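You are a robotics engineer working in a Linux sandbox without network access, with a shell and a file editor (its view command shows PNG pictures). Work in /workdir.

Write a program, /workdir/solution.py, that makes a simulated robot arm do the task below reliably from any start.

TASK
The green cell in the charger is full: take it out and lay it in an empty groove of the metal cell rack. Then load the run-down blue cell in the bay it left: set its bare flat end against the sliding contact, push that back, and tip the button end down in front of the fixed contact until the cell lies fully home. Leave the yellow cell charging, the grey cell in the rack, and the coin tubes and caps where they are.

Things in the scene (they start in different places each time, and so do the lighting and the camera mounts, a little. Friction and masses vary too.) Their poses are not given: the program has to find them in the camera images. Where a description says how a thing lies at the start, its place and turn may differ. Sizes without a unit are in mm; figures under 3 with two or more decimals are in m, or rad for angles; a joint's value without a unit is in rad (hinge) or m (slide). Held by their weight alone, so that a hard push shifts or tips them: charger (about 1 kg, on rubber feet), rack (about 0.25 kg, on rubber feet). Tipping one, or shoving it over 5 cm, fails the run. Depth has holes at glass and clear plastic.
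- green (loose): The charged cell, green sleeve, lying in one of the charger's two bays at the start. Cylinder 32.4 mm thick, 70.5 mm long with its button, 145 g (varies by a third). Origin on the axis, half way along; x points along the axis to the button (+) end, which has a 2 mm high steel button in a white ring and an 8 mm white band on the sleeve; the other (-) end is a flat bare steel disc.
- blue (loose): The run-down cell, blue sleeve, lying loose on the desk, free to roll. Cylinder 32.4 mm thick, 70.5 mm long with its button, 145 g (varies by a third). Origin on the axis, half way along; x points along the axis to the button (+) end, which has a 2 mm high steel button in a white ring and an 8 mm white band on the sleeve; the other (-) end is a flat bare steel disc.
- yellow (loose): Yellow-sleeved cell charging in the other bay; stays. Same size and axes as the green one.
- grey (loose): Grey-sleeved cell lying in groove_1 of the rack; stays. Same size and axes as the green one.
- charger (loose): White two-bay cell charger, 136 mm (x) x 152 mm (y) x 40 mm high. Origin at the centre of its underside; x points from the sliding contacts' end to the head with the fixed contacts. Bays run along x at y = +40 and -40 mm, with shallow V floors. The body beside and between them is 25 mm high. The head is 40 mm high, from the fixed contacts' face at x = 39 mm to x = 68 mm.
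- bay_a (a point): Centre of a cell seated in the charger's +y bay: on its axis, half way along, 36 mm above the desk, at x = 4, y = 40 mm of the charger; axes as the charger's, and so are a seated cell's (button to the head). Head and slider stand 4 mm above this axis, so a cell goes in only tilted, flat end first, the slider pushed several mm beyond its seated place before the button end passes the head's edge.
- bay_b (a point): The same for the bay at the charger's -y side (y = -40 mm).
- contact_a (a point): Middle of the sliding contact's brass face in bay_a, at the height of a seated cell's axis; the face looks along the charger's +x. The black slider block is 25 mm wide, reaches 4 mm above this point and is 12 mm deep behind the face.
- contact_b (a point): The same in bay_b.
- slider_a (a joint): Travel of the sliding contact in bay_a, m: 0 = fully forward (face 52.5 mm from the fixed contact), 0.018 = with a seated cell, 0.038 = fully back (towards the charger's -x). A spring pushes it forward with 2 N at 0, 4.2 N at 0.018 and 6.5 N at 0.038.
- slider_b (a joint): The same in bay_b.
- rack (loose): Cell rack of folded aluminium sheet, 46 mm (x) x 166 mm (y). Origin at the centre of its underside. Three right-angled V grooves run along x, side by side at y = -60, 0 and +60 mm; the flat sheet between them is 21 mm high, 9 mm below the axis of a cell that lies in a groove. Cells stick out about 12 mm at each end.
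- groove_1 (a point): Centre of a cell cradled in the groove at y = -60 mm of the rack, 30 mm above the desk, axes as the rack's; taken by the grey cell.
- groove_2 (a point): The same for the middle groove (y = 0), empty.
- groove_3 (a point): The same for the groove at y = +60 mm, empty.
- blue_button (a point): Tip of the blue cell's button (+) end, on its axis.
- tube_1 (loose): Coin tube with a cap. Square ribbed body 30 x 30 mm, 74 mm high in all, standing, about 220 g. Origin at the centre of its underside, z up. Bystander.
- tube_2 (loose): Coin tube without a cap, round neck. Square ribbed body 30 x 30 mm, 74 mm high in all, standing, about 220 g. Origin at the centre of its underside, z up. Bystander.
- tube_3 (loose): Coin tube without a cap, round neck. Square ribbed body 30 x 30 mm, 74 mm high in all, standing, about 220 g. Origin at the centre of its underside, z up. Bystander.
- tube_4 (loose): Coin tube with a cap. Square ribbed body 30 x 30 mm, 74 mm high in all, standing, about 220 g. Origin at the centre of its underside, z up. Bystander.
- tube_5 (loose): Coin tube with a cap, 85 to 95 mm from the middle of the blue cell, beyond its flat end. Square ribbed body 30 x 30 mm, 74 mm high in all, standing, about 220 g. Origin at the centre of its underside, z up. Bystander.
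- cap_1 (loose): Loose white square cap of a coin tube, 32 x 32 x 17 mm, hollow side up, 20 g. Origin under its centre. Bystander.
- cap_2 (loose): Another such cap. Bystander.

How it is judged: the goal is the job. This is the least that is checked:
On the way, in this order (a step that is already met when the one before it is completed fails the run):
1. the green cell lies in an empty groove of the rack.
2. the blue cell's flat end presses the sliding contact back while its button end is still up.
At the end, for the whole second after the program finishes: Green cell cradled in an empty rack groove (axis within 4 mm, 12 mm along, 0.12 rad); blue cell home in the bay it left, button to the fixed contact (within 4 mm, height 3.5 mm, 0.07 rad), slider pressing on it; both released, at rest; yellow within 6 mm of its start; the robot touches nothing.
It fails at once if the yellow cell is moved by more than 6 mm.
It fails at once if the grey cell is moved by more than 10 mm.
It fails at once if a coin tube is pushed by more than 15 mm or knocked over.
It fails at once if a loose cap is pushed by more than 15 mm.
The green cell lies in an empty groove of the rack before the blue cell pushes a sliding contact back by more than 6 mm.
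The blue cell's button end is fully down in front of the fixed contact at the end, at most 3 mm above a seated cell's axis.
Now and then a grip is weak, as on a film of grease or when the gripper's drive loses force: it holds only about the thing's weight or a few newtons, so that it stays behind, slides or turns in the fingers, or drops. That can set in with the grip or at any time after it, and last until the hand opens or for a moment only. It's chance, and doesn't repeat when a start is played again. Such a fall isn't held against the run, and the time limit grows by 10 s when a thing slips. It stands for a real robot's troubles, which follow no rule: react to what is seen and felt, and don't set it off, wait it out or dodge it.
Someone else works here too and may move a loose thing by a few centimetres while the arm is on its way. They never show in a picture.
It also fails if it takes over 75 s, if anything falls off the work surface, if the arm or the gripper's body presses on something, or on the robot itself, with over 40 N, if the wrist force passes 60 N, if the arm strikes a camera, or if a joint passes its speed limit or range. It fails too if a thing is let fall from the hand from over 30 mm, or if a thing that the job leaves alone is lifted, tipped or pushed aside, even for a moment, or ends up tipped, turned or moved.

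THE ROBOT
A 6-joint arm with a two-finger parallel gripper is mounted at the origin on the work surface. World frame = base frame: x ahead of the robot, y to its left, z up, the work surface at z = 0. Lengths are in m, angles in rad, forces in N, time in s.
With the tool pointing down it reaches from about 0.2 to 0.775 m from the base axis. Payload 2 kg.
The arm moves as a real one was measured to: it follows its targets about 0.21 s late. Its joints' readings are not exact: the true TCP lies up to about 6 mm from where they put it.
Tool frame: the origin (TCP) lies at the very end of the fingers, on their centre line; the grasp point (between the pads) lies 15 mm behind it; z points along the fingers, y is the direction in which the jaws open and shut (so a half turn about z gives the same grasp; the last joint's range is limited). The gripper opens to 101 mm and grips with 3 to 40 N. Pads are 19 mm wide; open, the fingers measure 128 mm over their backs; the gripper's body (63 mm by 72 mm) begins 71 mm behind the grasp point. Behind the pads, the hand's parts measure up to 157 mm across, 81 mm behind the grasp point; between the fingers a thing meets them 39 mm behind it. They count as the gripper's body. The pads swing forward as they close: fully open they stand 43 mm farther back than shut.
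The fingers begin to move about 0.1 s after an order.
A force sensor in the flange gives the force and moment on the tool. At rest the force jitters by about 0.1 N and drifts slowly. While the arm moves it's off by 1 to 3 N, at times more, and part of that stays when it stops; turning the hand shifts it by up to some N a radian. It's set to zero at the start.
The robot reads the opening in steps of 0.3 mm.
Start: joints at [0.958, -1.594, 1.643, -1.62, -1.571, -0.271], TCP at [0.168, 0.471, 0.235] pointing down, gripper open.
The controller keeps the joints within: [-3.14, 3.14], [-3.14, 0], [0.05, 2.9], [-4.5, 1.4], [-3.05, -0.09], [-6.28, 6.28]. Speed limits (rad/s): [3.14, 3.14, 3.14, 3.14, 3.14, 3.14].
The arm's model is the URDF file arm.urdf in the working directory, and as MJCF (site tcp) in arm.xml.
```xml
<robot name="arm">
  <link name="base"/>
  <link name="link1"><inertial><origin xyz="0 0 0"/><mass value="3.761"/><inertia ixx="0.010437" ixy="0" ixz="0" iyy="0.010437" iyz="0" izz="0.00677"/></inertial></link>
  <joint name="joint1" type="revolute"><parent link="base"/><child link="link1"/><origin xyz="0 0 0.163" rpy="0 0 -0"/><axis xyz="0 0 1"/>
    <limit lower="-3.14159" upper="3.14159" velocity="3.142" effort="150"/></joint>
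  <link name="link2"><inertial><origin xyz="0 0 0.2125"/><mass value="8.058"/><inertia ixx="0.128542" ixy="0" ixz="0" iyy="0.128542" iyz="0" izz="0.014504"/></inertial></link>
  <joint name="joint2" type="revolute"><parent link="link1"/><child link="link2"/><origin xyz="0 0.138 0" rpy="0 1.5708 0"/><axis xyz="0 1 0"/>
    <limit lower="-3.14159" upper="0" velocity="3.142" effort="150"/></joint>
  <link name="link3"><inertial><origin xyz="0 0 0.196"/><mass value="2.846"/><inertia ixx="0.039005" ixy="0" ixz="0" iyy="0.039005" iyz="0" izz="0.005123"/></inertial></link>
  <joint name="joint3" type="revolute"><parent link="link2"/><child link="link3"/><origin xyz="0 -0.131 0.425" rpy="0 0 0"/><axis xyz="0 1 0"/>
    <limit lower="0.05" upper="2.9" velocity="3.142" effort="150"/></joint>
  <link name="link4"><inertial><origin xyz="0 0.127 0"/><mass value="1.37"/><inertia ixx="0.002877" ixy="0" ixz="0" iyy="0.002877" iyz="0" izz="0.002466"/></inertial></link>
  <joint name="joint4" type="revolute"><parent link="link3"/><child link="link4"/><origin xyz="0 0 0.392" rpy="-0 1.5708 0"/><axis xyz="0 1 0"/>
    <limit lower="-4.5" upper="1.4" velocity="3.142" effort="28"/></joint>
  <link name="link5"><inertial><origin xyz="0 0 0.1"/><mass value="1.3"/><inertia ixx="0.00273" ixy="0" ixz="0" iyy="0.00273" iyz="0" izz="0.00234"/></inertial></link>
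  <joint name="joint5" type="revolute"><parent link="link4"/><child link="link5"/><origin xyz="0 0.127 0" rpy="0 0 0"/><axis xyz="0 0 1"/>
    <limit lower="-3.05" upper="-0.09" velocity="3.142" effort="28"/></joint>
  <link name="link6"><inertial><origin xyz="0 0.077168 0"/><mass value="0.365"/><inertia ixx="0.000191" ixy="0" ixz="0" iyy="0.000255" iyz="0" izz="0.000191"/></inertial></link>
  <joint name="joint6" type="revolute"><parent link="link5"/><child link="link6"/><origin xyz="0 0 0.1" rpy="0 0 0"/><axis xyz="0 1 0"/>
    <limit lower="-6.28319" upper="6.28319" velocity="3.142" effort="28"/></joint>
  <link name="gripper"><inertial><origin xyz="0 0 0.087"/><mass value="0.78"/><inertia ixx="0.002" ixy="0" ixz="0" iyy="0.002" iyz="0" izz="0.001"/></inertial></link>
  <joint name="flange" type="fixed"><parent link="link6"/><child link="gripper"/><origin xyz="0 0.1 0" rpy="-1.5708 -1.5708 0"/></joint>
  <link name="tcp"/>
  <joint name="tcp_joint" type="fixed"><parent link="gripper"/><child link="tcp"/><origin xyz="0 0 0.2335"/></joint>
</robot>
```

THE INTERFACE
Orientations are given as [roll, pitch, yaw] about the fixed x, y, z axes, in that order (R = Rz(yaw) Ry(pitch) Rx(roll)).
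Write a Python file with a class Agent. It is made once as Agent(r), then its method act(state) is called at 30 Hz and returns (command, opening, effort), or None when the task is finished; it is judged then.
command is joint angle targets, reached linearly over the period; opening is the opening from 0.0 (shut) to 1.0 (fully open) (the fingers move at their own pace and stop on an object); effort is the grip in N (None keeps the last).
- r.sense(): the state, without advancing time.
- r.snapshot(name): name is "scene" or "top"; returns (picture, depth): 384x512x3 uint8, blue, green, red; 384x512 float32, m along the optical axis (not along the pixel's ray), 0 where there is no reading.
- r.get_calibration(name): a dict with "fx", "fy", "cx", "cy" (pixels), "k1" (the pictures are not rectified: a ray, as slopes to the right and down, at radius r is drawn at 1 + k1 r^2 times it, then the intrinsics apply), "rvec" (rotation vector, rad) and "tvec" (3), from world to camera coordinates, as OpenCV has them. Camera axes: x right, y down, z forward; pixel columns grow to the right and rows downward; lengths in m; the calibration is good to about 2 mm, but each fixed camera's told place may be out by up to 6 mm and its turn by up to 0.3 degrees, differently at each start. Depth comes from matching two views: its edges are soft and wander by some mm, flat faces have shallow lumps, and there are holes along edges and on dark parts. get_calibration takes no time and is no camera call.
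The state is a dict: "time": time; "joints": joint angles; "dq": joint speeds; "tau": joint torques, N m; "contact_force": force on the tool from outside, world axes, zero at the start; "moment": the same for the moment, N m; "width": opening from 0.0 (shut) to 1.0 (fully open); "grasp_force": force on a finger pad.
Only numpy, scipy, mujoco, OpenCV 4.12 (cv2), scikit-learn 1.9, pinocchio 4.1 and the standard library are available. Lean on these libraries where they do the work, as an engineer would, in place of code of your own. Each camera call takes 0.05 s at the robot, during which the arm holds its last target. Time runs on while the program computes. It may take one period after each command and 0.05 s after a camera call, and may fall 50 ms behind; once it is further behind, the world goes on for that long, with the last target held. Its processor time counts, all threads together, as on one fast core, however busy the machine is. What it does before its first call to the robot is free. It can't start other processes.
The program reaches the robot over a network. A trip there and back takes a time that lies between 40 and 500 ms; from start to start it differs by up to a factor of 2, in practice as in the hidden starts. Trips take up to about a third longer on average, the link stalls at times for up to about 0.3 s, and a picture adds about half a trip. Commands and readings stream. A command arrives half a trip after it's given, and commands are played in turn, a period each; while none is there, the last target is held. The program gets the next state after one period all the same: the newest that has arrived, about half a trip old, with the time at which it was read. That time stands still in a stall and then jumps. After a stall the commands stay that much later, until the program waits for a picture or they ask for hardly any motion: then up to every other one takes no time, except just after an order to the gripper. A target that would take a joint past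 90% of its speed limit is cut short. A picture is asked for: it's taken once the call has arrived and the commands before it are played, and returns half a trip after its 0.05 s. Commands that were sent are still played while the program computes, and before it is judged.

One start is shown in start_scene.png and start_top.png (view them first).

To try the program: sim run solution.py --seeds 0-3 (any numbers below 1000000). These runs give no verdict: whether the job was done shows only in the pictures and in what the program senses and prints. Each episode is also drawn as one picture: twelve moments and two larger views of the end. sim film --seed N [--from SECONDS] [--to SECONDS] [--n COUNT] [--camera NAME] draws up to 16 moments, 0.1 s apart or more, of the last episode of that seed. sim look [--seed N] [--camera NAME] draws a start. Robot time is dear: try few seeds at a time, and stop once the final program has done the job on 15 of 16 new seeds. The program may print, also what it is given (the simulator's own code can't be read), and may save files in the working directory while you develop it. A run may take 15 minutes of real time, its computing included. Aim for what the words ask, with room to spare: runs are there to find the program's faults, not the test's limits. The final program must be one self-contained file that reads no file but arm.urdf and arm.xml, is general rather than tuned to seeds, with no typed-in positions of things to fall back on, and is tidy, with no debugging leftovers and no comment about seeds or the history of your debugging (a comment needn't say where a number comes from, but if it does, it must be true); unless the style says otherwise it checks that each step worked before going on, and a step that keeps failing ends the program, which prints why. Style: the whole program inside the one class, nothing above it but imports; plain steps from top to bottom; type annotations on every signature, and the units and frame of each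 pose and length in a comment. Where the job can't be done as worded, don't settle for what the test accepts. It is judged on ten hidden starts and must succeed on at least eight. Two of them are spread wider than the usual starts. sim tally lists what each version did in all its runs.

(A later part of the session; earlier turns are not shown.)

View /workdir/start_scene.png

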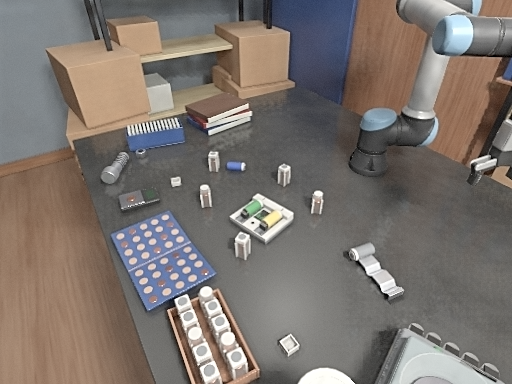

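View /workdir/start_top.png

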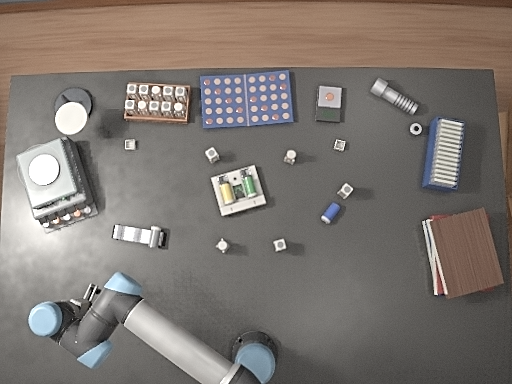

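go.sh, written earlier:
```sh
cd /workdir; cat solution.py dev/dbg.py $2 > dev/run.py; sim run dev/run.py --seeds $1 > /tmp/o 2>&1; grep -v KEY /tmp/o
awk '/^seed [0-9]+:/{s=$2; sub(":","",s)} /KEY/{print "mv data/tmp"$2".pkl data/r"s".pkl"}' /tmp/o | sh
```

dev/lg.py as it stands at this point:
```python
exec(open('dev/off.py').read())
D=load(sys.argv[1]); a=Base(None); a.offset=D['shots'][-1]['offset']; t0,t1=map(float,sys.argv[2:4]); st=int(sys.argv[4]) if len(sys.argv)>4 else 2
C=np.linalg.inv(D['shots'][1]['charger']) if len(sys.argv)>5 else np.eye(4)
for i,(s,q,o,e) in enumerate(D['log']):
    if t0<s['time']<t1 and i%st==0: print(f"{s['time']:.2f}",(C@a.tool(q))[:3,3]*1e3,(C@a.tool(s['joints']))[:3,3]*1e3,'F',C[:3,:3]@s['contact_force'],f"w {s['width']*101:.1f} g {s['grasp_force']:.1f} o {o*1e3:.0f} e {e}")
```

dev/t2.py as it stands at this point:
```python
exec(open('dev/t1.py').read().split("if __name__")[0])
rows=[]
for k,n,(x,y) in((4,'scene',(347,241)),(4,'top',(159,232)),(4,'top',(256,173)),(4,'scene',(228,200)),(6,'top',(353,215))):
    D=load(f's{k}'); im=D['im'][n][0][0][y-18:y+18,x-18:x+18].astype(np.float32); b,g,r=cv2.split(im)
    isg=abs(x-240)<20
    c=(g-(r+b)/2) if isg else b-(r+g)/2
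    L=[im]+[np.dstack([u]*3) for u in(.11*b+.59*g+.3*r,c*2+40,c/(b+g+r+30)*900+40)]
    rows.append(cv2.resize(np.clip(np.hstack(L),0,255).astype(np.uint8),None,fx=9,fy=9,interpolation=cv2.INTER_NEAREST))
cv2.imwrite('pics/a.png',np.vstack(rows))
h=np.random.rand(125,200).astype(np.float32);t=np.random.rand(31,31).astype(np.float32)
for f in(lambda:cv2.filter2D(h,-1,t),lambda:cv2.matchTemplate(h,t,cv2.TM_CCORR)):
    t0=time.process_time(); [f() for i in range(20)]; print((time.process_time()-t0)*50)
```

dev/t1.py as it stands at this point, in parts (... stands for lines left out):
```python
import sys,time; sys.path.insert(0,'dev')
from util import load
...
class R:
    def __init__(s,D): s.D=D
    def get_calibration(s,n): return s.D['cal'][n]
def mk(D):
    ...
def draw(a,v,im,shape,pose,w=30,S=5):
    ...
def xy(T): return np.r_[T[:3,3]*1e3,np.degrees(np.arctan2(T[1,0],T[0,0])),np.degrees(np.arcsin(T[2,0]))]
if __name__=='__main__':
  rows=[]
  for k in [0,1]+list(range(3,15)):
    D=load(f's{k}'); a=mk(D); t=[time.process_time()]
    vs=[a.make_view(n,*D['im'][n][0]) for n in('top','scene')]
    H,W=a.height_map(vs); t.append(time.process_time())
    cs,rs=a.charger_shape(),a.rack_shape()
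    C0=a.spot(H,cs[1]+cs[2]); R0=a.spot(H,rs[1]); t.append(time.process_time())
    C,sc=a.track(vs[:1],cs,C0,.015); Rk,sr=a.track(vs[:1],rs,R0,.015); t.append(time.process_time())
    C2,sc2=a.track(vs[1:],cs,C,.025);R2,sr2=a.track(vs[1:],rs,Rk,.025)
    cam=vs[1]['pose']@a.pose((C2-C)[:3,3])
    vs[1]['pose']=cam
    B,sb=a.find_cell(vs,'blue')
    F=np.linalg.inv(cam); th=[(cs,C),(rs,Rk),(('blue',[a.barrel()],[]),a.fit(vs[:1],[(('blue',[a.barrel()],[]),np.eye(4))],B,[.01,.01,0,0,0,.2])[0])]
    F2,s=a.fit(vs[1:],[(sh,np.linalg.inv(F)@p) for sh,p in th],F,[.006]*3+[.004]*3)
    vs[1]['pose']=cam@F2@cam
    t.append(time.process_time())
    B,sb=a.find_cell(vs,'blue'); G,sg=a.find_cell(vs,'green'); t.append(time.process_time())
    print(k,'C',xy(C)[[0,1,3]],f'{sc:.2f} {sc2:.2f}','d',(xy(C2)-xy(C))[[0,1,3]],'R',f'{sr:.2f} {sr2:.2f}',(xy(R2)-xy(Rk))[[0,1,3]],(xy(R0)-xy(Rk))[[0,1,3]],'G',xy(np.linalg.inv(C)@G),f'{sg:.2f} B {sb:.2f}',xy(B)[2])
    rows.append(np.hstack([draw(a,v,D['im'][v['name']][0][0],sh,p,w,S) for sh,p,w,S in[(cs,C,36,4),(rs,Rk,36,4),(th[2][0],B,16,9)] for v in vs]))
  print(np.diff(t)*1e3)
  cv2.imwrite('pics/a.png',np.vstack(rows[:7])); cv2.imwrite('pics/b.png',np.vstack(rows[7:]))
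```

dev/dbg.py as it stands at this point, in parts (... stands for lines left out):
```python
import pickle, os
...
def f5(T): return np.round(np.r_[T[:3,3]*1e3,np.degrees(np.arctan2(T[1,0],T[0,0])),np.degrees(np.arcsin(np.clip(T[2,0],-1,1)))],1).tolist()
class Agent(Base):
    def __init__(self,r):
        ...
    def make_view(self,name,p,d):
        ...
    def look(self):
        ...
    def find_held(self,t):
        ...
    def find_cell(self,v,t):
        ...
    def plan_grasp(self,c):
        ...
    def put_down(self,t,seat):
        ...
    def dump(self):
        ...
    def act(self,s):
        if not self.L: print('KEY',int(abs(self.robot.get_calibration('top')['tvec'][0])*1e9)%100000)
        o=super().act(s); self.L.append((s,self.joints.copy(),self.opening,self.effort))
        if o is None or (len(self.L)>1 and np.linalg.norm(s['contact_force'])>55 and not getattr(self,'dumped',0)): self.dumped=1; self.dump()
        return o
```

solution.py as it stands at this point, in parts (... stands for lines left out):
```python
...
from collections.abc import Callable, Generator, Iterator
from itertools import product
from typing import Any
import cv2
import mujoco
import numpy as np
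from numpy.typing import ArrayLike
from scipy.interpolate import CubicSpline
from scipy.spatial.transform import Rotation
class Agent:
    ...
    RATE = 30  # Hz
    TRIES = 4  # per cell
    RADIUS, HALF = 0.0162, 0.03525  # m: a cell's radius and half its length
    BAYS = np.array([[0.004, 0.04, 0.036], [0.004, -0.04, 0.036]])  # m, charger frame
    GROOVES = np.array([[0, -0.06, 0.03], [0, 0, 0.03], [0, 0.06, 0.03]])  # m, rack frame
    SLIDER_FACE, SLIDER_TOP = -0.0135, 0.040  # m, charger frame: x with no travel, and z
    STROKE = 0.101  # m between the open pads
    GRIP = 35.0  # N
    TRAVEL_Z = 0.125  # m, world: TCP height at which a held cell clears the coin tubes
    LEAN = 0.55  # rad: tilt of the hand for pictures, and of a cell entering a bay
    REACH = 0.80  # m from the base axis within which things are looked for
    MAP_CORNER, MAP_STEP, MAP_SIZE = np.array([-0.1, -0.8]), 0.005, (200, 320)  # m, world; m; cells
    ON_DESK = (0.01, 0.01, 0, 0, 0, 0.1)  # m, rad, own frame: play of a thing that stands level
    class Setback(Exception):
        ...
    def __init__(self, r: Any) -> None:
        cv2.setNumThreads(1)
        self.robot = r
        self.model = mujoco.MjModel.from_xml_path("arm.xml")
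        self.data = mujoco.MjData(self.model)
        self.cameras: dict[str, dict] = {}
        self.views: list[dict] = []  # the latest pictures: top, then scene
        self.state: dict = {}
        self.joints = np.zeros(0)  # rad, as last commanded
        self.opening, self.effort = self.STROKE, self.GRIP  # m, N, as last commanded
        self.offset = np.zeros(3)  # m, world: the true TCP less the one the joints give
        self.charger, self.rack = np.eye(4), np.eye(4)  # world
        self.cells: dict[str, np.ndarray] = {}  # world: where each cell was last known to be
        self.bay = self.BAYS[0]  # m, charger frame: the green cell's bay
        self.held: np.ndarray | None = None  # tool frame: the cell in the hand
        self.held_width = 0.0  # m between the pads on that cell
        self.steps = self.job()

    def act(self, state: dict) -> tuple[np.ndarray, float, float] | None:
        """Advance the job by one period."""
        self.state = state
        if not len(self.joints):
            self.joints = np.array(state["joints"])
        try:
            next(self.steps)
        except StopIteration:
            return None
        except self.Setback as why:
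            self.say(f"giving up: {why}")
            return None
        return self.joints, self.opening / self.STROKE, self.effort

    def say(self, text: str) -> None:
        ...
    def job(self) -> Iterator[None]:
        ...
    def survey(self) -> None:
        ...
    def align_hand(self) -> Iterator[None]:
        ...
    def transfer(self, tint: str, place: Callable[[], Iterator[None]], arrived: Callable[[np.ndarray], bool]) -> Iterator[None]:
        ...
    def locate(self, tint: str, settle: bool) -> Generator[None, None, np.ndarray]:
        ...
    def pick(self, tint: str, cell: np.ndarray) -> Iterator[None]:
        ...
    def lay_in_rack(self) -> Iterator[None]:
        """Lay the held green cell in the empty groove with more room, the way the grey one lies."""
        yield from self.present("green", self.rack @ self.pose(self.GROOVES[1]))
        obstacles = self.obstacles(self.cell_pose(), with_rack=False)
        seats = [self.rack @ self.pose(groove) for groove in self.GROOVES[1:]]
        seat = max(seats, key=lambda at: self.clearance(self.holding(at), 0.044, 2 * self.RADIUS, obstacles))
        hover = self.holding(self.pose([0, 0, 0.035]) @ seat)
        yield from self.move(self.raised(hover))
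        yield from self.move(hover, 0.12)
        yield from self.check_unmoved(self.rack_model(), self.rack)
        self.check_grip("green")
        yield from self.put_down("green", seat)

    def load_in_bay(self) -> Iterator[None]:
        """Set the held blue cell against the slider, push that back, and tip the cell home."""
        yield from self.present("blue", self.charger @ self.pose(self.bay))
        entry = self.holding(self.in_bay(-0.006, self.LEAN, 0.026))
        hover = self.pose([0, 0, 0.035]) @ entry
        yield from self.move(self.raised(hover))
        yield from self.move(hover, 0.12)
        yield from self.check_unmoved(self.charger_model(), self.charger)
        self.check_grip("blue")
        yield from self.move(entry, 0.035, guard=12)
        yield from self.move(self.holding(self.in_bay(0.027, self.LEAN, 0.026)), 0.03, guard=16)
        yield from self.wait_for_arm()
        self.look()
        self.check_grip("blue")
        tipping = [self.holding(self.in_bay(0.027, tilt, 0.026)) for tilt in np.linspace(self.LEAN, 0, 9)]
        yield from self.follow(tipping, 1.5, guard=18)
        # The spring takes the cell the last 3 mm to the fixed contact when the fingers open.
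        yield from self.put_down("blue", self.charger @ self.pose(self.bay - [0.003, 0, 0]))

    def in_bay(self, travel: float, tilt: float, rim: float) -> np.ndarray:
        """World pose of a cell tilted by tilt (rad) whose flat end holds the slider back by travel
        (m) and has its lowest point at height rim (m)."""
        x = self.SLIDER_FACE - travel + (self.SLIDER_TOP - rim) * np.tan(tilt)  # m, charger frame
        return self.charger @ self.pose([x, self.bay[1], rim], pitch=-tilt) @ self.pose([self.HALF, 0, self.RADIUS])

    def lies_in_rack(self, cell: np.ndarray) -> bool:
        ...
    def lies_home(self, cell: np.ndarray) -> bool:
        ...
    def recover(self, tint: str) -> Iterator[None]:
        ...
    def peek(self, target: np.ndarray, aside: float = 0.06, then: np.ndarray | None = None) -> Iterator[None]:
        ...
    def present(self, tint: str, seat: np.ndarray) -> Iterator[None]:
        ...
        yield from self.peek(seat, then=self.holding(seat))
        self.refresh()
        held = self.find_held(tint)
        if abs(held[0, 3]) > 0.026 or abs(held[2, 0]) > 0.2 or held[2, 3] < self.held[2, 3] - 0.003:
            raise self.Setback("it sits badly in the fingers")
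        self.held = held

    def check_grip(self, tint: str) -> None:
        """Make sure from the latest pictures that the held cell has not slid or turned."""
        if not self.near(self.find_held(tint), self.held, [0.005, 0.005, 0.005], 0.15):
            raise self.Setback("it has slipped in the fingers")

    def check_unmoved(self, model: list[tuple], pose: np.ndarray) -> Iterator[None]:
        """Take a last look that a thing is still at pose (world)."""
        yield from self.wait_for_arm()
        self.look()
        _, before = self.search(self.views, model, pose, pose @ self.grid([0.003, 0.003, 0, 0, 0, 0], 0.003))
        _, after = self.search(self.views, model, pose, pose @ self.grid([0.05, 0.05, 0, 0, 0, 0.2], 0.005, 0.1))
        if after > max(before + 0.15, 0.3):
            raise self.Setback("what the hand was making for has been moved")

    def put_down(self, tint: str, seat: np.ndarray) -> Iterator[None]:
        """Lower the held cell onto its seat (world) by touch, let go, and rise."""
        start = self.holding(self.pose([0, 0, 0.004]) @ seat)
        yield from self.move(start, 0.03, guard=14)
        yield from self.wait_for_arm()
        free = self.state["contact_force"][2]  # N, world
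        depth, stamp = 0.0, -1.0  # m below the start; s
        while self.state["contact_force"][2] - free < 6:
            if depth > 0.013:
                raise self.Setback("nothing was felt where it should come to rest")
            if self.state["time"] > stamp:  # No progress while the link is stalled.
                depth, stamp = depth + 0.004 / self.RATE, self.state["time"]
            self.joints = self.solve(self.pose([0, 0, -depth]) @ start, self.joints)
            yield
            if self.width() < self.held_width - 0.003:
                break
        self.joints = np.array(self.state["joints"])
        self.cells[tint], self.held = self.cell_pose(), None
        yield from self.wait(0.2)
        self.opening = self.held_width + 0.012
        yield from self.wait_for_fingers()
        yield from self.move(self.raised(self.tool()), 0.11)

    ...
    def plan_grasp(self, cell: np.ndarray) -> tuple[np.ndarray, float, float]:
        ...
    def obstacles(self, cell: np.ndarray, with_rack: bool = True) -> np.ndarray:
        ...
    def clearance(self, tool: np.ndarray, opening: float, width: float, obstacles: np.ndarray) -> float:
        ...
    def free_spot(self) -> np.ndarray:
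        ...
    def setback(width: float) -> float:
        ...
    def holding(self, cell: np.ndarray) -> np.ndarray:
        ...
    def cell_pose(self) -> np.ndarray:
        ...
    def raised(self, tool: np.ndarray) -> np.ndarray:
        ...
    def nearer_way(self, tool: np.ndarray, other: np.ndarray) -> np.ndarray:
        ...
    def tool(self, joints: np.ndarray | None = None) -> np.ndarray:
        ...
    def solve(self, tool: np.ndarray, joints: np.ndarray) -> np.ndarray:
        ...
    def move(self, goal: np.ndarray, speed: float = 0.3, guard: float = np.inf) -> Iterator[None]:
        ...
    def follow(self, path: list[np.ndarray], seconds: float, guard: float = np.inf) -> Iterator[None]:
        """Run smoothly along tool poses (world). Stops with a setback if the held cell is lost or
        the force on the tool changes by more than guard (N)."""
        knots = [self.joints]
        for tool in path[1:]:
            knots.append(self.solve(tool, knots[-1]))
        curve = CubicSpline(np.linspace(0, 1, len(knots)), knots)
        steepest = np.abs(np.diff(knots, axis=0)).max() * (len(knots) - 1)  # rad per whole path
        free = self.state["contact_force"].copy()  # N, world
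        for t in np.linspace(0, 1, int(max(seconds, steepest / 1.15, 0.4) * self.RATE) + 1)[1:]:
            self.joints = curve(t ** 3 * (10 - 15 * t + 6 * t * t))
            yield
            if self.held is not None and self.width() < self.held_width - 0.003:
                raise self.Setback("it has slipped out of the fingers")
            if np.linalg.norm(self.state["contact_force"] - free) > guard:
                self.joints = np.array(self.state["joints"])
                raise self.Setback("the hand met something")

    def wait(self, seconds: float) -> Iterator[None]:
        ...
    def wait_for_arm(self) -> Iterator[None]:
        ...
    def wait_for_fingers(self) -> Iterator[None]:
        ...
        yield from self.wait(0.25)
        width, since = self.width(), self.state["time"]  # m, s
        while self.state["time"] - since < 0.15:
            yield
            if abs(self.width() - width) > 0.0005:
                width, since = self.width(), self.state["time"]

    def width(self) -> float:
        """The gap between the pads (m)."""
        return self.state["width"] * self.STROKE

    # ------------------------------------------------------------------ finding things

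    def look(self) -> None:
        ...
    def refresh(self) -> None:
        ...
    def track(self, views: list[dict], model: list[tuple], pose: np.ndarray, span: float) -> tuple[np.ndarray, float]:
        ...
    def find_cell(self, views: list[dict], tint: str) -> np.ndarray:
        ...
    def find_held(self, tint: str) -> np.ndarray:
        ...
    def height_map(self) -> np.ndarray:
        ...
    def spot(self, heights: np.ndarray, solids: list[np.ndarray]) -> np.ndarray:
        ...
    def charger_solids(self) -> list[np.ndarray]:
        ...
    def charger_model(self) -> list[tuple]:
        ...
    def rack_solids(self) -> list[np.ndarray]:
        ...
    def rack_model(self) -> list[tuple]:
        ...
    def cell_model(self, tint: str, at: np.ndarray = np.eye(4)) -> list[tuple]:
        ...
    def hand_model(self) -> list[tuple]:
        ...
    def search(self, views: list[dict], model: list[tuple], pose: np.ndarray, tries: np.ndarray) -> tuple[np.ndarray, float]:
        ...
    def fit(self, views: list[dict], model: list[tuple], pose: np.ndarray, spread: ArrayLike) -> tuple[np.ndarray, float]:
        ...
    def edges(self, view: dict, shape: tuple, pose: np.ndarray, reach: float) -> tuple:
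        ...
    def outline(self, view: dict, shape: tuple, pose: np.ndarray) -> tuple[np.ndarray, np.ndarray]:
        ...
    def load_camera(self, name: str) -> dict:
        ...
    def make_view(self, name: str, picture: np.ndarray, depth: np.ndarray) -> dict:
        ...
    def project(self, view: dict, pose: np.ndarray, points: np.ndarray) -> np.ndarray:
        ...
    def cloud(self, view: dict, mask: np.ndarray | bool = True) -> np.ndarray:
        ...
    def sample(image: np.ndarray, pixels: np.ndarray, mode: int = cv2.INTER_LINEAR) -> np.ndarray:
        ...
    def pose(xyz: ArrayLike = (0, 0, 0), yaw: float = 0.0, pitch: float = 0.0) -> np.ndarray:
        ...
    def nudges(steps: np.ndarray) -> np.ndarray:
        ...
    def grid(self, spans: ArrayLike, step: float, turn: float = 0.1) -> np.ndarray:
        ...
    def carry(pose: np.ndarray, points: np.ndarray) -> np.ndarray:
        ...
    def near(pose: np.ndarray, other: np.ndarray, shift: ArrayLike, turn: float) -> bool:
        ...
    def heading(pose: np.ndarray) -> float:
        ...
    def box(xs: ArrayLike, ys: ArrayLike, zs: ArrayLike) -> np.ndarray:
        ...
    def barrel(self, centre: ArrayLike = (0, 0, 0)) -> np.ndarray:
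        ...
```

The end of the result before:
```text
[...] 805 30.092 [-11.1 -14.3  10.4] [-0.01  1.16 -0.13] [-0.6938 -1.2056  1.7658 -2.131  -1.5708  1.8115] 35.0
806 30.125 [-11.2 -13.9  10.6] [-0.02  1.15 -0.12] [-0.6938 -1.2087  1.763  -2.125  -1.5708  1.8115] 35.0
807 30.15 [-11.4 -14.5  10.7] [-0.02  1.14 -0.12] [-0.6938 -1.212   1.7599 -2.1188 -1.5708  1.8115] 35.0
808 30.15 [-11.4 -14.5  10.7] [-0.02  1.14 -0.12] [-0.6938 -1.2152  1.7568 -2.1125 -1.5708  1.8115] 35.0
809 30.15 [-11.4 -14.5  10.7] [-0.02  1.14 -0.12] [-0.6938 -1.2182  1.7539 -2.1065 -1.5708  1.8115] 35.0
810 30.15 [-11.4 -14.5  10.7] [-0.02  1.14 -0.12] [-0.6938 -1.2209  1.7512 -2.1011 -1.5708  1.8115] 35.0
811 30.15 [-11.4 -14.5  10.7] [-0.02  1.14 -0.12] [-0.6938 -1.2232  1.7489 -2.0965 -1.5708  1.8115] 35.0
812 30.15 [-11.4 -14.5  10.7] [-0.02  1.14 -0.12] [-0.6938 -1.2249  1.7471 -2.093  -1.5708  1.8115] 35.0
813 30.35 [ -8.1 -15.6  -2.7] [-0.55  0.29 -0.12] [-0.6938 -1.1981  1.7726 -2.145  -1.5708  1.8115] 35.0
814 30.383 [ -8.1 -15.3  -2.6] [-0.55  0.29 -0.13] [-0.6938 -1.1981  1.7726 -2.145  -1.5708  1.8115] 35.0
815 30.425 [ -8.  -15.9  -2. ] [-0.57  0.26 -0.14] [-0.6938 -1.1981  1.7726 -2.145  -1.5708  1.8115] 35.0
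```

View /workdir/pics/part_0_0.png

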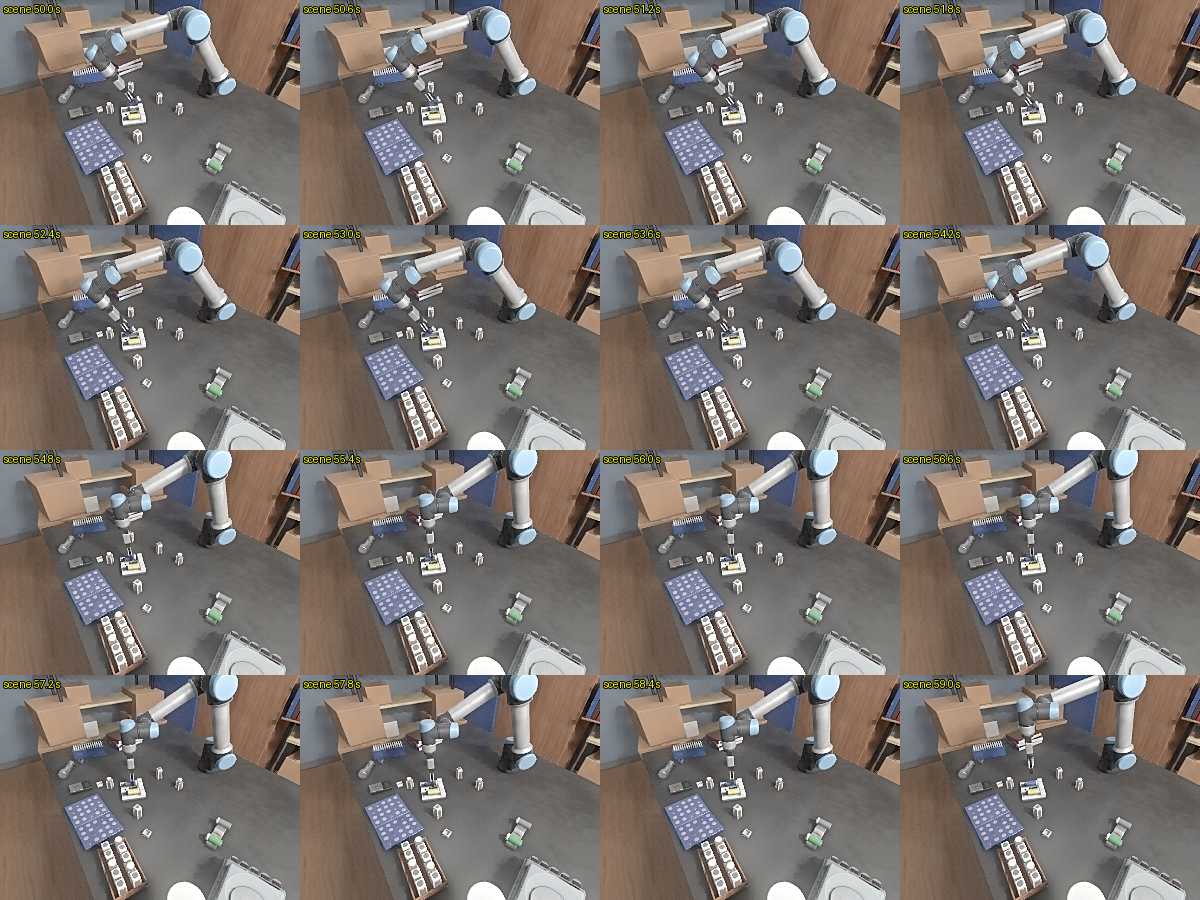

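```bash
cd /workdir; cat > dev/yel.py <<'E'
import cv2,numpy as np,sys
im=cv2.imread(sys.argv[1]).astype(float); n=int(sys.argv[2]); x,y=int(sys.argv[3]),int(sys.argv[4])
for i in range(n):
    f=im[i//4*225:i//4*225+225,i%4*300:i%4*300+300][y-8:y+8,x-12:x+12]; w=np.clip(np.minimum(f[...,1],f[...,2])-f[...,0]-25,0,None)
    v,u=np.indices(w.shape); print(i,round((w*u).sum()/w.sum(),2),round((w*v).sum()/w.sum(),2),int(w.sum()))
E
python dev/yel.py pics/part_0_0.png 16 135 117
```

```text
0 9.99 6.96 960
1 9.99 6.96 958
2 9.99 7.0 937
3 10.02 7.0 922
4 10.0 6.96 950
5 10.0 6.97 951
6 10.0 6.97 949
7 10.02 7.0 926
8 9.52 7.05 911
9 9.49 7.04 934
10 9.5 7.03 946
11 9.5 7.04 946
12 9.46 7.03 945
13 9.47 7.0 948
14 9.5 7.05 946
15 9.46 7.09 879
```

```bash
cd /workdir; python - <<'E'
s=open('solution.py').read()
a=s.index("        entry = self.holding(self.in_bay(-0.006"); b=s.index("    def in_bay")
s=s[:a]+'''        hover = self.holding(self.in_bay(-0.009, self.LEAN, 0.062))
        yield from self.move(self.raised(hover))
        yield from self.move(hover, 0.12)
        yield from self.check_unmoved(self.charger_model(), self.charger)
        self.held = self.check_grip("blue", 0.008)
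        yield from self.move(self.holding(self.in_bay(-0.009, self.LEAN, 0.030)), 0.04, guard=12)
        touch = yield from self.feel_slider()

        # The charger slides on the desk under little more than the spring's force. So the slider
        # goes only 5 mm past its seated place, and the flat end rubs down on it, never up.
        path = [self.holding(self.in_bay(touch + 0.023, self.LEAN * left, 0.025 + 0.005 * left)) for left in np.linspace(1, 0, 9)]
        yield from self.move(path[0], 0.025, guard=14)
        yield from self.wait_for_arm()
        self.look()
        self.check_grip("blue", 0.004)
        yield from self.follow(path, 1.5, guard=18)
        # The spring takes the cell the last 2.5 mm to the fixed contact when the fingers open.
        yield from self.put_down("blue", self.charger @ self.pose(self.bay - [touch + 0.0025, 0, 0]))

    def feel_slider(self) -> Generator[None, None, float]:
        """Push the tilted cell against the slider. Returns how much later than foreseen (m) its
        spring was met."""
        yield from self.wait(0.25)
        start, first = self.tool(), len(self.history)
        yield from self.move(self.holding(self.in_bay(0.013, self.LEAN, 0.030)), 0.02, guard=14)
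        yield from self.wait(0.25)
        ahead = self.charger[:3, 0]  # world
        travel = np.array([(start - self.tool(state["joints"]))[:3, 3] @ ahead for state in self.history[first:]]) - 0.009  # m
        force = np.array([state["contact_force"] @ ahead for state in self.history[first:]])  # N
        fits = []
        for touch in np.arange(-0.007, 0.0091, 0.00025):  # m
            spring = (travel > touch) * (2 + 118 * (travel - touch))  # N
            terms = np.c_[spring, np.ones(len(spring))]
            solution = np.linalg.lstsq(terms, force)[0]
            fits.append((np.sum((terms @ solution - force) ** 2) + (touch / 0.005) ** 2, touch, solution[0]))
        _, touch, share = min(fits)
        if share < 0.5:
            raise self.Setback("the slider's spring was not felt")
        self.say(f"the slider was met {touch * 1000:+.1f} mm from where it was foreseen")
        return float(touch)

'''+s[b:]
a=s.index("    def check_grip"); b=s.index("    def check_unmoved")
s=s[:a]+'''    def check_grip(self, tint: str, slide: float) -> np.ndarray:
        """The held cell's pose (tool frame) in the latest pictures; it must not have turned, nor
        slid by more than slide (m)."""
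        held = self.find_held(tint)
        if not self.near(held, self.held, [slide, 0.005, 0.005], 0.15):
            raise self.Setback("it has slipped in the fingers")
        return held

'''+s[b:]
s=s.replace('self.check_grip("green")','self.check_grip("green", 0.008)')
s=s.replace('''        self.state: dict = {}
''','''        self.state: dict = {}
        self.history: list[dict] = []  # all states so far
''').replace('''        self.state = state
        if not''','''        self.state = state
        self.history.append(state)
        if not''')
s=s.replace('free = self.state["contact_force"][2]  # N','free = self.force(5)[2]  # N').replace('while self.state["contact_force"][2] - free < 6','while self.force(1)[2] - free < 6')
s=s.replace('free = self.state["contact_force"].copy()','free = self.force(5)').replace('np.linalg.norm(self.state["contact_force"] - free)','np.linalg.norm(self.force(3) - free)')
s=s.replace('''    def width(self)''','''    def force(self, count: int) -> np.ndarray:
        """The force on the tool (N, world) as the median of the last count readings."""
        return np.median([state["contact_force"] for state in self.history[-count:]], axis=0)

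    def width(self)''')
open('solution.py','w').write(s)
E
cat > dev/touch.py <<'E'
Dbg=Agent
class Agent(Dbg):
    def job(self):
        yield from super().job()
        if self.state['time']>60: return
        self.opening=0; xy=self.free_spot(); T=self.pose([*xy,.006],self.heading(self.tool()))@np.diag([1.,-1,-1,1])
        yield from self.move(self.raised(T)); yield from self.move(T,.1); yield from self.wait_for_arm(); f=self.force(5)[2]; d=0
        while self.force(1)[2]-f<4 and d<.014:
            d+=.003/30; self.joints=self.solve(self.pose([0,0,-d])@T,self.joints); yield
        self.say(f'DESK felt at z={self.tool(self.state["joints"])[2,3]*1e3:.1f} at {xy} charger {self.charger[:2,3]}')
        yield from self.move(self.pose([0,0,.03])@T,.1)
E
cat > dev/shift.py <<'E'
exec(open('dev/off.py').read())
for n in sys.argv[1:]:
    a=start('r'+n); C=a.charger.copy(); C0,_=a.fit(a.views[:1],a.charger_model(),C,a.ON_DESK); at(a,len(a.robot.D['shots'])-1)
    T,s=a.track(a.views[:1],a.charger_model(),a.charger,.01); print(n,'charger shift',f5(np.linalg.inv(C0)@T),round(s,2))
E
sh dev/go.sh 1-4 dev/touch.py; python dev/shift.py 1 2 3 4
```

```text
seed 1: stopped at 85.00 s: out of time (85.0 s, 0.92 s of it while the program computed)
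  peaks (forces smoothed over 0.04 s; joint_speed as a share of its limit): {'wrist_N': 13.31, 'joint_speed': 0.66}
  printed:
      0.3 s    blue at [494.3, 225.7, 16.2, -141.5, 0.0] bay [30.6, -310.9, -19.8, 18.1, 0.0] rack [-526.0, -134.0, 16.2, -35.4, 0.0] look 0
      4.0 s  hand lined up: it is [-9.5  7.9 -3.8] mm from where it was told
      4.0 s  the rack has moved by 2 mm
      4.0 s    green at [631.4, -55.5, 35.9, -160.2, -0.6] bay [0.4, 0.5, -0.1, -0.6, -0.6] rack [-288.1, 89.8, 35.9, -56.9, -0.6] look 1
      4.0 s    grasp [0.0, 0.0, -10.4, -180.0, 0.0] (0.058, 0.0324)
     12.6 s  the rack has moved by 1 mm
     12.6 s    held change [-7.8, 0.0, 0.0, 0.0, 0.0] look 3
     14.7 s    held change [-0.4, 0.0, 0.0, 0.0, 0.0] look 4
     18.6 s    touched at [0.2, 1.0, 2.6, 0.0, 0.0]
     20.2 s  the rack has moved by 1 mm
     20.2 s    green at [534.5, -339.2, 28.3, -107.6, -0.7] bay [190.2, 232.5, -7.7, 52.0, -0.7] rack [7.8, 61.0, 28.3, -2.9, -0.7] look 5
     20.2 s  the green cell is in place
     23.1 s    blue at [497.2, 227.6, 16.2, -141.6, 0.0] bay [27.2, -311.6, -19.8, 18.0, 0.0] rack [-531.2, -118.2, 16.2, -36.9, 0.0] look 6
     23.1 s    grasp [0.0, 0.0, -10.4, 0.0, 0.0] (0.058, 0.0324)
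     33.2 s    held change [-6.1, 0.0, 0.0, 0.0, 0.0] look 8
     36.2 s    held change [9.1, -0.0, 0.0, 0.0, 0.0] look 9
     36.2 s  blue cell: it has slipped in the fingers
     39.7 s    held change [-1.1, 0.0, 0.0, 0.0, 0.0] look 10
     45.2 s    touched at [0.0, 0.1, 1.0, 0.0, 0.0]
     46.9 s    blue at [609.3, -187.3, 16.2, -74.6, 0.0] bay [67.0, 116.3, -19.8, 85.0, 0.0] rack [-158.1, 95.1, 16.2, 30.0, 0.0] look 11
     46.9 s    grasp [0.0, -0.0, -10.4, 0.0, 0.0] (0.058, 0.0324)
     53.5 s    held change [-2.4, 0.0, 0.0, 0.0, 0.0] look 13
     56.5 s    held change [9.9, 0.0, 0.0, 0.0, 0.0] look 14
     56.5 s  blue cell: it has slipped in the fingers
     60.1 s    held change [0.3, 0.0, 0.0, 0.0, 0.0] look 15
     66.0 s    touched at [-0.0, -0.0, 0.3, -0.0, -0.0]
     67.7 s    blue at [494.1, -97.9, 16.2, -76.1, 0.0] bay [143.8, -7.7, -19.8, 83.5, 0.0] rack [-215.5, -39.0, 16.2, 28.5, 0.0] look 16
     67.7 s    grasp [0.0, 0.0, -10.4, 0.0, 0.0] (0.058, 0.0324)
     74.8 s    held change [-3.5, 0.0, 0.0, 0.0, 0.0] look 18
     77.8 s    held change [11.1, 0.0, 0.0, 0.0, 0.0] look 19
     77.8 s  blue cell: it has slipped in the fingers
     81.4 s    held change [1.5, -0.0, 0.0, 0.0, 0.0] look 20
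seed 2: ran (52.26 s, 0.73 s of it while the program computed)
  peaks (forces smoothed over 0.04 s; joint_speed as a share of its limit): {'wrist_N': 14.43, 'joint_speed': 0.62}
  printed:
      0.3 s    blue at [538.5, 365.7, 16.2, -91.4, 0.0] bay [122.7, -399.3, -19.8, 107.6, 0.0] rack [-416.6, 688.2, 16.2, -52.6, 0.0] look 0
      4.0 s  hand lined up: it is [ 4.1 -1.4 -3.3] mm from where it was told
      4.0 s    green at [524.9, -52.7, 37.4, 163.9, -3.9] bay [-0.6, 0.8, 1.4, 2.9, -3.9] rack [-164.9, 353.8, 37.4, -157.3, -3.9] look 1
      4.0 s    grasp [0.0, -0.0, -10.4, -0.0, 0.0] (0.058, 0.0324)
     13.4 s    held change [-3.9, 0.0, 0.0, 0.0, 0.0] look 3
     15.6 s    held change [-0.6, 0.0, 0.0, 0.0, 0.0] look 4
     19.6 s    touched at [0.1, 0.4, 1.1, 0.0, 0.0]
     21.4 s  the rack has moved by 2 mm
     21.4 s    green at [468.4, -382.9, 28.4, -39.8, 1.7] bay [-54.7, 331.5, -7.6, 159.2, 1.7] rack [5.8, 59.5, 28.4, -6.7, 1.7] look 5
     21.4 s  the green cell is in place
     24.7 s  the rack has moved by 2 mm
     24.7 s    blue at [538.2, 365.5, 16.2, -92.9, 0.0] bay [122.9, -398.9, -19.8, 106.1, 0.0] rack [-415.3, 687.7, 16.2, -54.2, 0.0] look 6
     24.7 s    grasp [0.0, 0.0, -10.4, 0.0, 0.0] (0.058, 0.0324)
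     32.9 s    held change [1.0, 0.0, 0.0, 0.0, 0.0] look 8
     34.4 s    held change [-0.4, 0.0, 0.0, 0.0, 0.0] look 9
     37.0 s  the slider was met -3.0 mm from where it was foreseen
     38.6 s    held change [-0.1, 0.0, 0.0, 0.0, 0.0] look 10
     44.0 s    touched at [0.5, 0.1, 0.9, -0.0, 0.1]
     45.7 s    blue at [525.2, -51.4, 37.4, 162.2, -3.1] bay [-0.5, -0.6, 1.4, 1.2, -3.1] rack [-164.7, 354.4, 37.4, -159.1, -3.1] look 11
     45.7 s  the blue cell is in place
     45.7 s  done
     50.5 s  DESK felt at z=-0.3 at [ 0.535 -0.165] charger [ 0.54135432 -0.01518959]
seed 3: ran (48.03 s, 0.77 s of it while the program computed)
  peaks (forces smoothed over 0.04 s; joint_speed as a share of its limit): {'wrist_N': 22.35, 'joint_speed': 0.63}
  printed:
      0.2 s    blue at [480.6, 341.0, 16.2, 105.9, 0.0] bay [-39.1, -231.8, -19.8, -77.7, 0.0] rack [658.2, 131.4, 16.2, 35.6, 0.0] look 0
      3.8 s  hand lined up: it is [-1.5 -4.9 -0.9] mm from where it was told
      3.8 s    green at [457.3, 108.1, 35.5, -176.6, -1.6] bay [-1.0, -0.9, -0.5, -0.3, -1.6] rack [431.1, 74.8, 35.5, 113.1, -1.6] look 1
      3.8 s    grasp [0.0, 0.0, -10.4, -0.0, 0.0] (0.058, 0.0324)
     11.0 s    held change [0.3, 0.0, 0.0, 0.0, 0.0] look 3
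     13.3 s    held change [2.7, 0.0, 0.0, 0.0, 0.0] look 4
     17.7 s    touched at [-0.1, -0.4, 0.8, 0.0, -0.0]
     19.1 s    green at [324.9, -303.6, 30.1, 68.9, -1.6] bay [157.4, 401.5, -5.9, -114.7, -1.6] rack [-1.1, 60.7, 30.1, -1.4, -1.6] look 5
     19.1 s  the green cell is in place
     22.3 s    blue at [480.3, 341.0, 16.2, 105.4, 0.0] bay [-38.8, -231.9, -19.8, -78.2, 0.0] rack [658.1, 131.7, 16.2, 35.1, 0.0] look 6
     22.3 s    grasp [0.0, 0.0, -10.4, -0.0, 0.0] (0.058, 0.0324)
     29.8 s    held change [4.5, 0.0, 0.0, 0.0, 0.0] look 8
     31.4 s    held change [1.8, -0.0, 0.0, 0.0, 0.0] look 9
     33.9 s  the slider was met -2.2 mm from where it was foreseen
     35.6 s    held change [-0.3, 0.0, 0.0, 0.0, 0.0] look 10
     40.9 s    touched at [0.4, -0.2, 1.5, 0.0, 0.1]
     42.5 s    blue at [458.3, 108.2, 36.5, -176.8, -2.8] bay [-2.0, -1.0, 0.5, -0.5, -2.8] rack [431.6, 73.9, 36.5, 112.9, -2.8] look 11
     42.5 s  the blue cell is in place
     42.5 s  done
     46.2 s  DESK felt at z=2.3 at [0.6  0.07] charger [0.46290299 0.06745583]
seed 4: ran (51.94 s, 0.75 s of it while the program computed)
  peaks (forces smoothed over 0.04 s; joint_speed as a share of its limit): {'wrist_N': 23.03, 'joint_speed': 0.62}
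  printed:
      0.2 s    blue at [388.0, 311.6, 16.2, 154.4, 0.0] bay [296.3, -267.6, -19.8, -6.1, 0.0] rack [-548.0, -285.9, 16.2, -88.7, 0.0] look 0
      3.9 s  hand lined up: it is [-5.6  2.2 -4.9] mm from where it was told
      3.9 s    green at [577.9, -39.7, 37.0, 160.3, -0.4] bay [0.1, 0.2, 1.0, -0.2, -0.4] rack [-320.7, 42.4, 37.0, -82.8, -0.4] look 1
      3.9 s    grasp [0.0, 0.0, -10.4, 0.0, 0.0] (0.058, 0.0324)
     12.8 s    held change [-10.9, 0.0, 0.0, 0.0, 0.0] look 3
     15.1 s    held change [0.5, 0.0, 0.0, 0.0, 0.0] look 4
     18.7 s    touched at [0.2, 0.9, 2.8, 0.0, 0.0]
     20.4 s    green at [445.7, -337.2, 29.4, -116.2, -1.1] bay [25.3, 324.8, -6.6, 83.3, -1.1] rack [4.5, 59.2, 29.4, 0.7, -1.1] look 5
     20.4 s  the green cell is in place
     23.5 s    blue at [387.8, 311.6, 16.2, 156.9, 0.0] bay [296.4, -267.5, -19.8, -3.6, 0.0] rack [-547.9, -286.0, 16.2, -86.2, 0.0] look 6
     23.5 s    grasp [-0.0, -0.0, -10.4, -180.0, 0.0] (0.058, 0.0324)
     31.2 s    held change [6.6, 0.0, -2.8, 0.0, 6.9] look 8
     32.9 s    held change [-0.8, 0.0, 0.0, -0.0, 0.0] look 9
     35.4 s  the slider was met -1.7 mm from where it was foreseen
     37.1 s    held change [0.7, -0.0, 0.0, -0.0, 0.0] look 10
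     42.7 s    touched at [0.2, 0.1, 0.9, -0.0, 0.0]
     44.5 s    blue at [577.5, -39.1, 36.6, 160.1, -0.1] bay [0.6, -0.2, 0.6, -0.4, -0.1] rack [-321.0, 41.8, 36.6, -83.0, -0.1] look 11
     44.5 s  the blue cell is in place
     44.5 s  done
     50.0 s  DESK felt at z=-1.8 at [ 0.535 -0.14 ] charger [ 0.59508896 -0.00313669]
seed 1 drawn, picture: /workdir/pics/film_21_1.png
seed 2 drawn, picture: /workdir/pics/film_21_2.png
seed 3 drawn, picture: /workdir/pics/film_21_3.png
seed 4 drawn, picture: /workdir/pics/film_21_4.png
4 run
mv: cannot stat 'data/tmp68938.pkl': No such file or directory
Traceback (most recent call last):
  File "/workdir/dev/shift.py", line 3, in <module>
    a=start('r'+n); C=a.charger.copy(); C0,_=a.fit(a.views[:1],a.charger_model(),C,a.ON_DESK); at(a,len(a.robot.D['shots'])-1)
  File "<string>", line 11, in start
  File "/workdir/dev/util.py", line 2, in load
    def load(k): return pickle.load(open(f'/workdir/data/{k}.pkl','rb'))
                                    ~~~~^^^^^^^^^^^^^^^^^^^^^^^^^^^^^^^
FileNotFoundError: [Errno 2] No such file or directory: '/workdir/data/r1.pkl'
```

```bash
cd /workdir; sed -i 's/if o is None or (/if o is None or (s["time"]>73 and not getattr(self,"late",0) and not setattr(self,"late",1)) or (/' dev/dbg.py; cat > dev/t7.py <<'E'
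exec(open('dev/off.py').read())
rows=[];H=[]
for n in sys.argv[1:]:
    a=start('r'+n); row=[]
    for k,sh in enumerate(a.robot.D['shots']):
        if k==1:
            at(a,k);T=a.tool(a.state['joints']); T[:3,3]+=a.robot.D['shots'][2]['offset']
            H.append(np.vstack([draw(a,v,[(s,a.pose([0,0,.1])) for s,_ in a.hand_model()],T@a.pose([0,0,-.1]),30,7) for v in a.views]))
        if sh['held'] is None or (n=='0' and k==8): continue
        at(a,k); t='green' if k<5 else 'blue'; a.held[0,3]=0
        T=a.tool(a.state['joints'])@a.find_held(t); row.append(np.vstack([draw(a,v,a.cell_model(t),T,17,7) for v in a.views]))
    rows.append(np.hstack(row[:5]))
cv2.imwrite('pics/a.png',np.vstack(rows)); cv2.imwrite('pics/b.png',np.hstack(H))
E
python dev/t7.py 0 2 3 4; python dev/shift.py 2 3 4
```

View /workdir/pics/a.png

View /workdir/pics/b.png

```text
2 charger shift [0.1, -0.0, 0.0, -0.0, 0.0] 0.89
3 charger shift [0.2, 0.0, 0.0, -0.3, 0.0] 1.0
4 charger shift [0.2, -0.1, 0.0, -0.1, 0.0] 0.88
```

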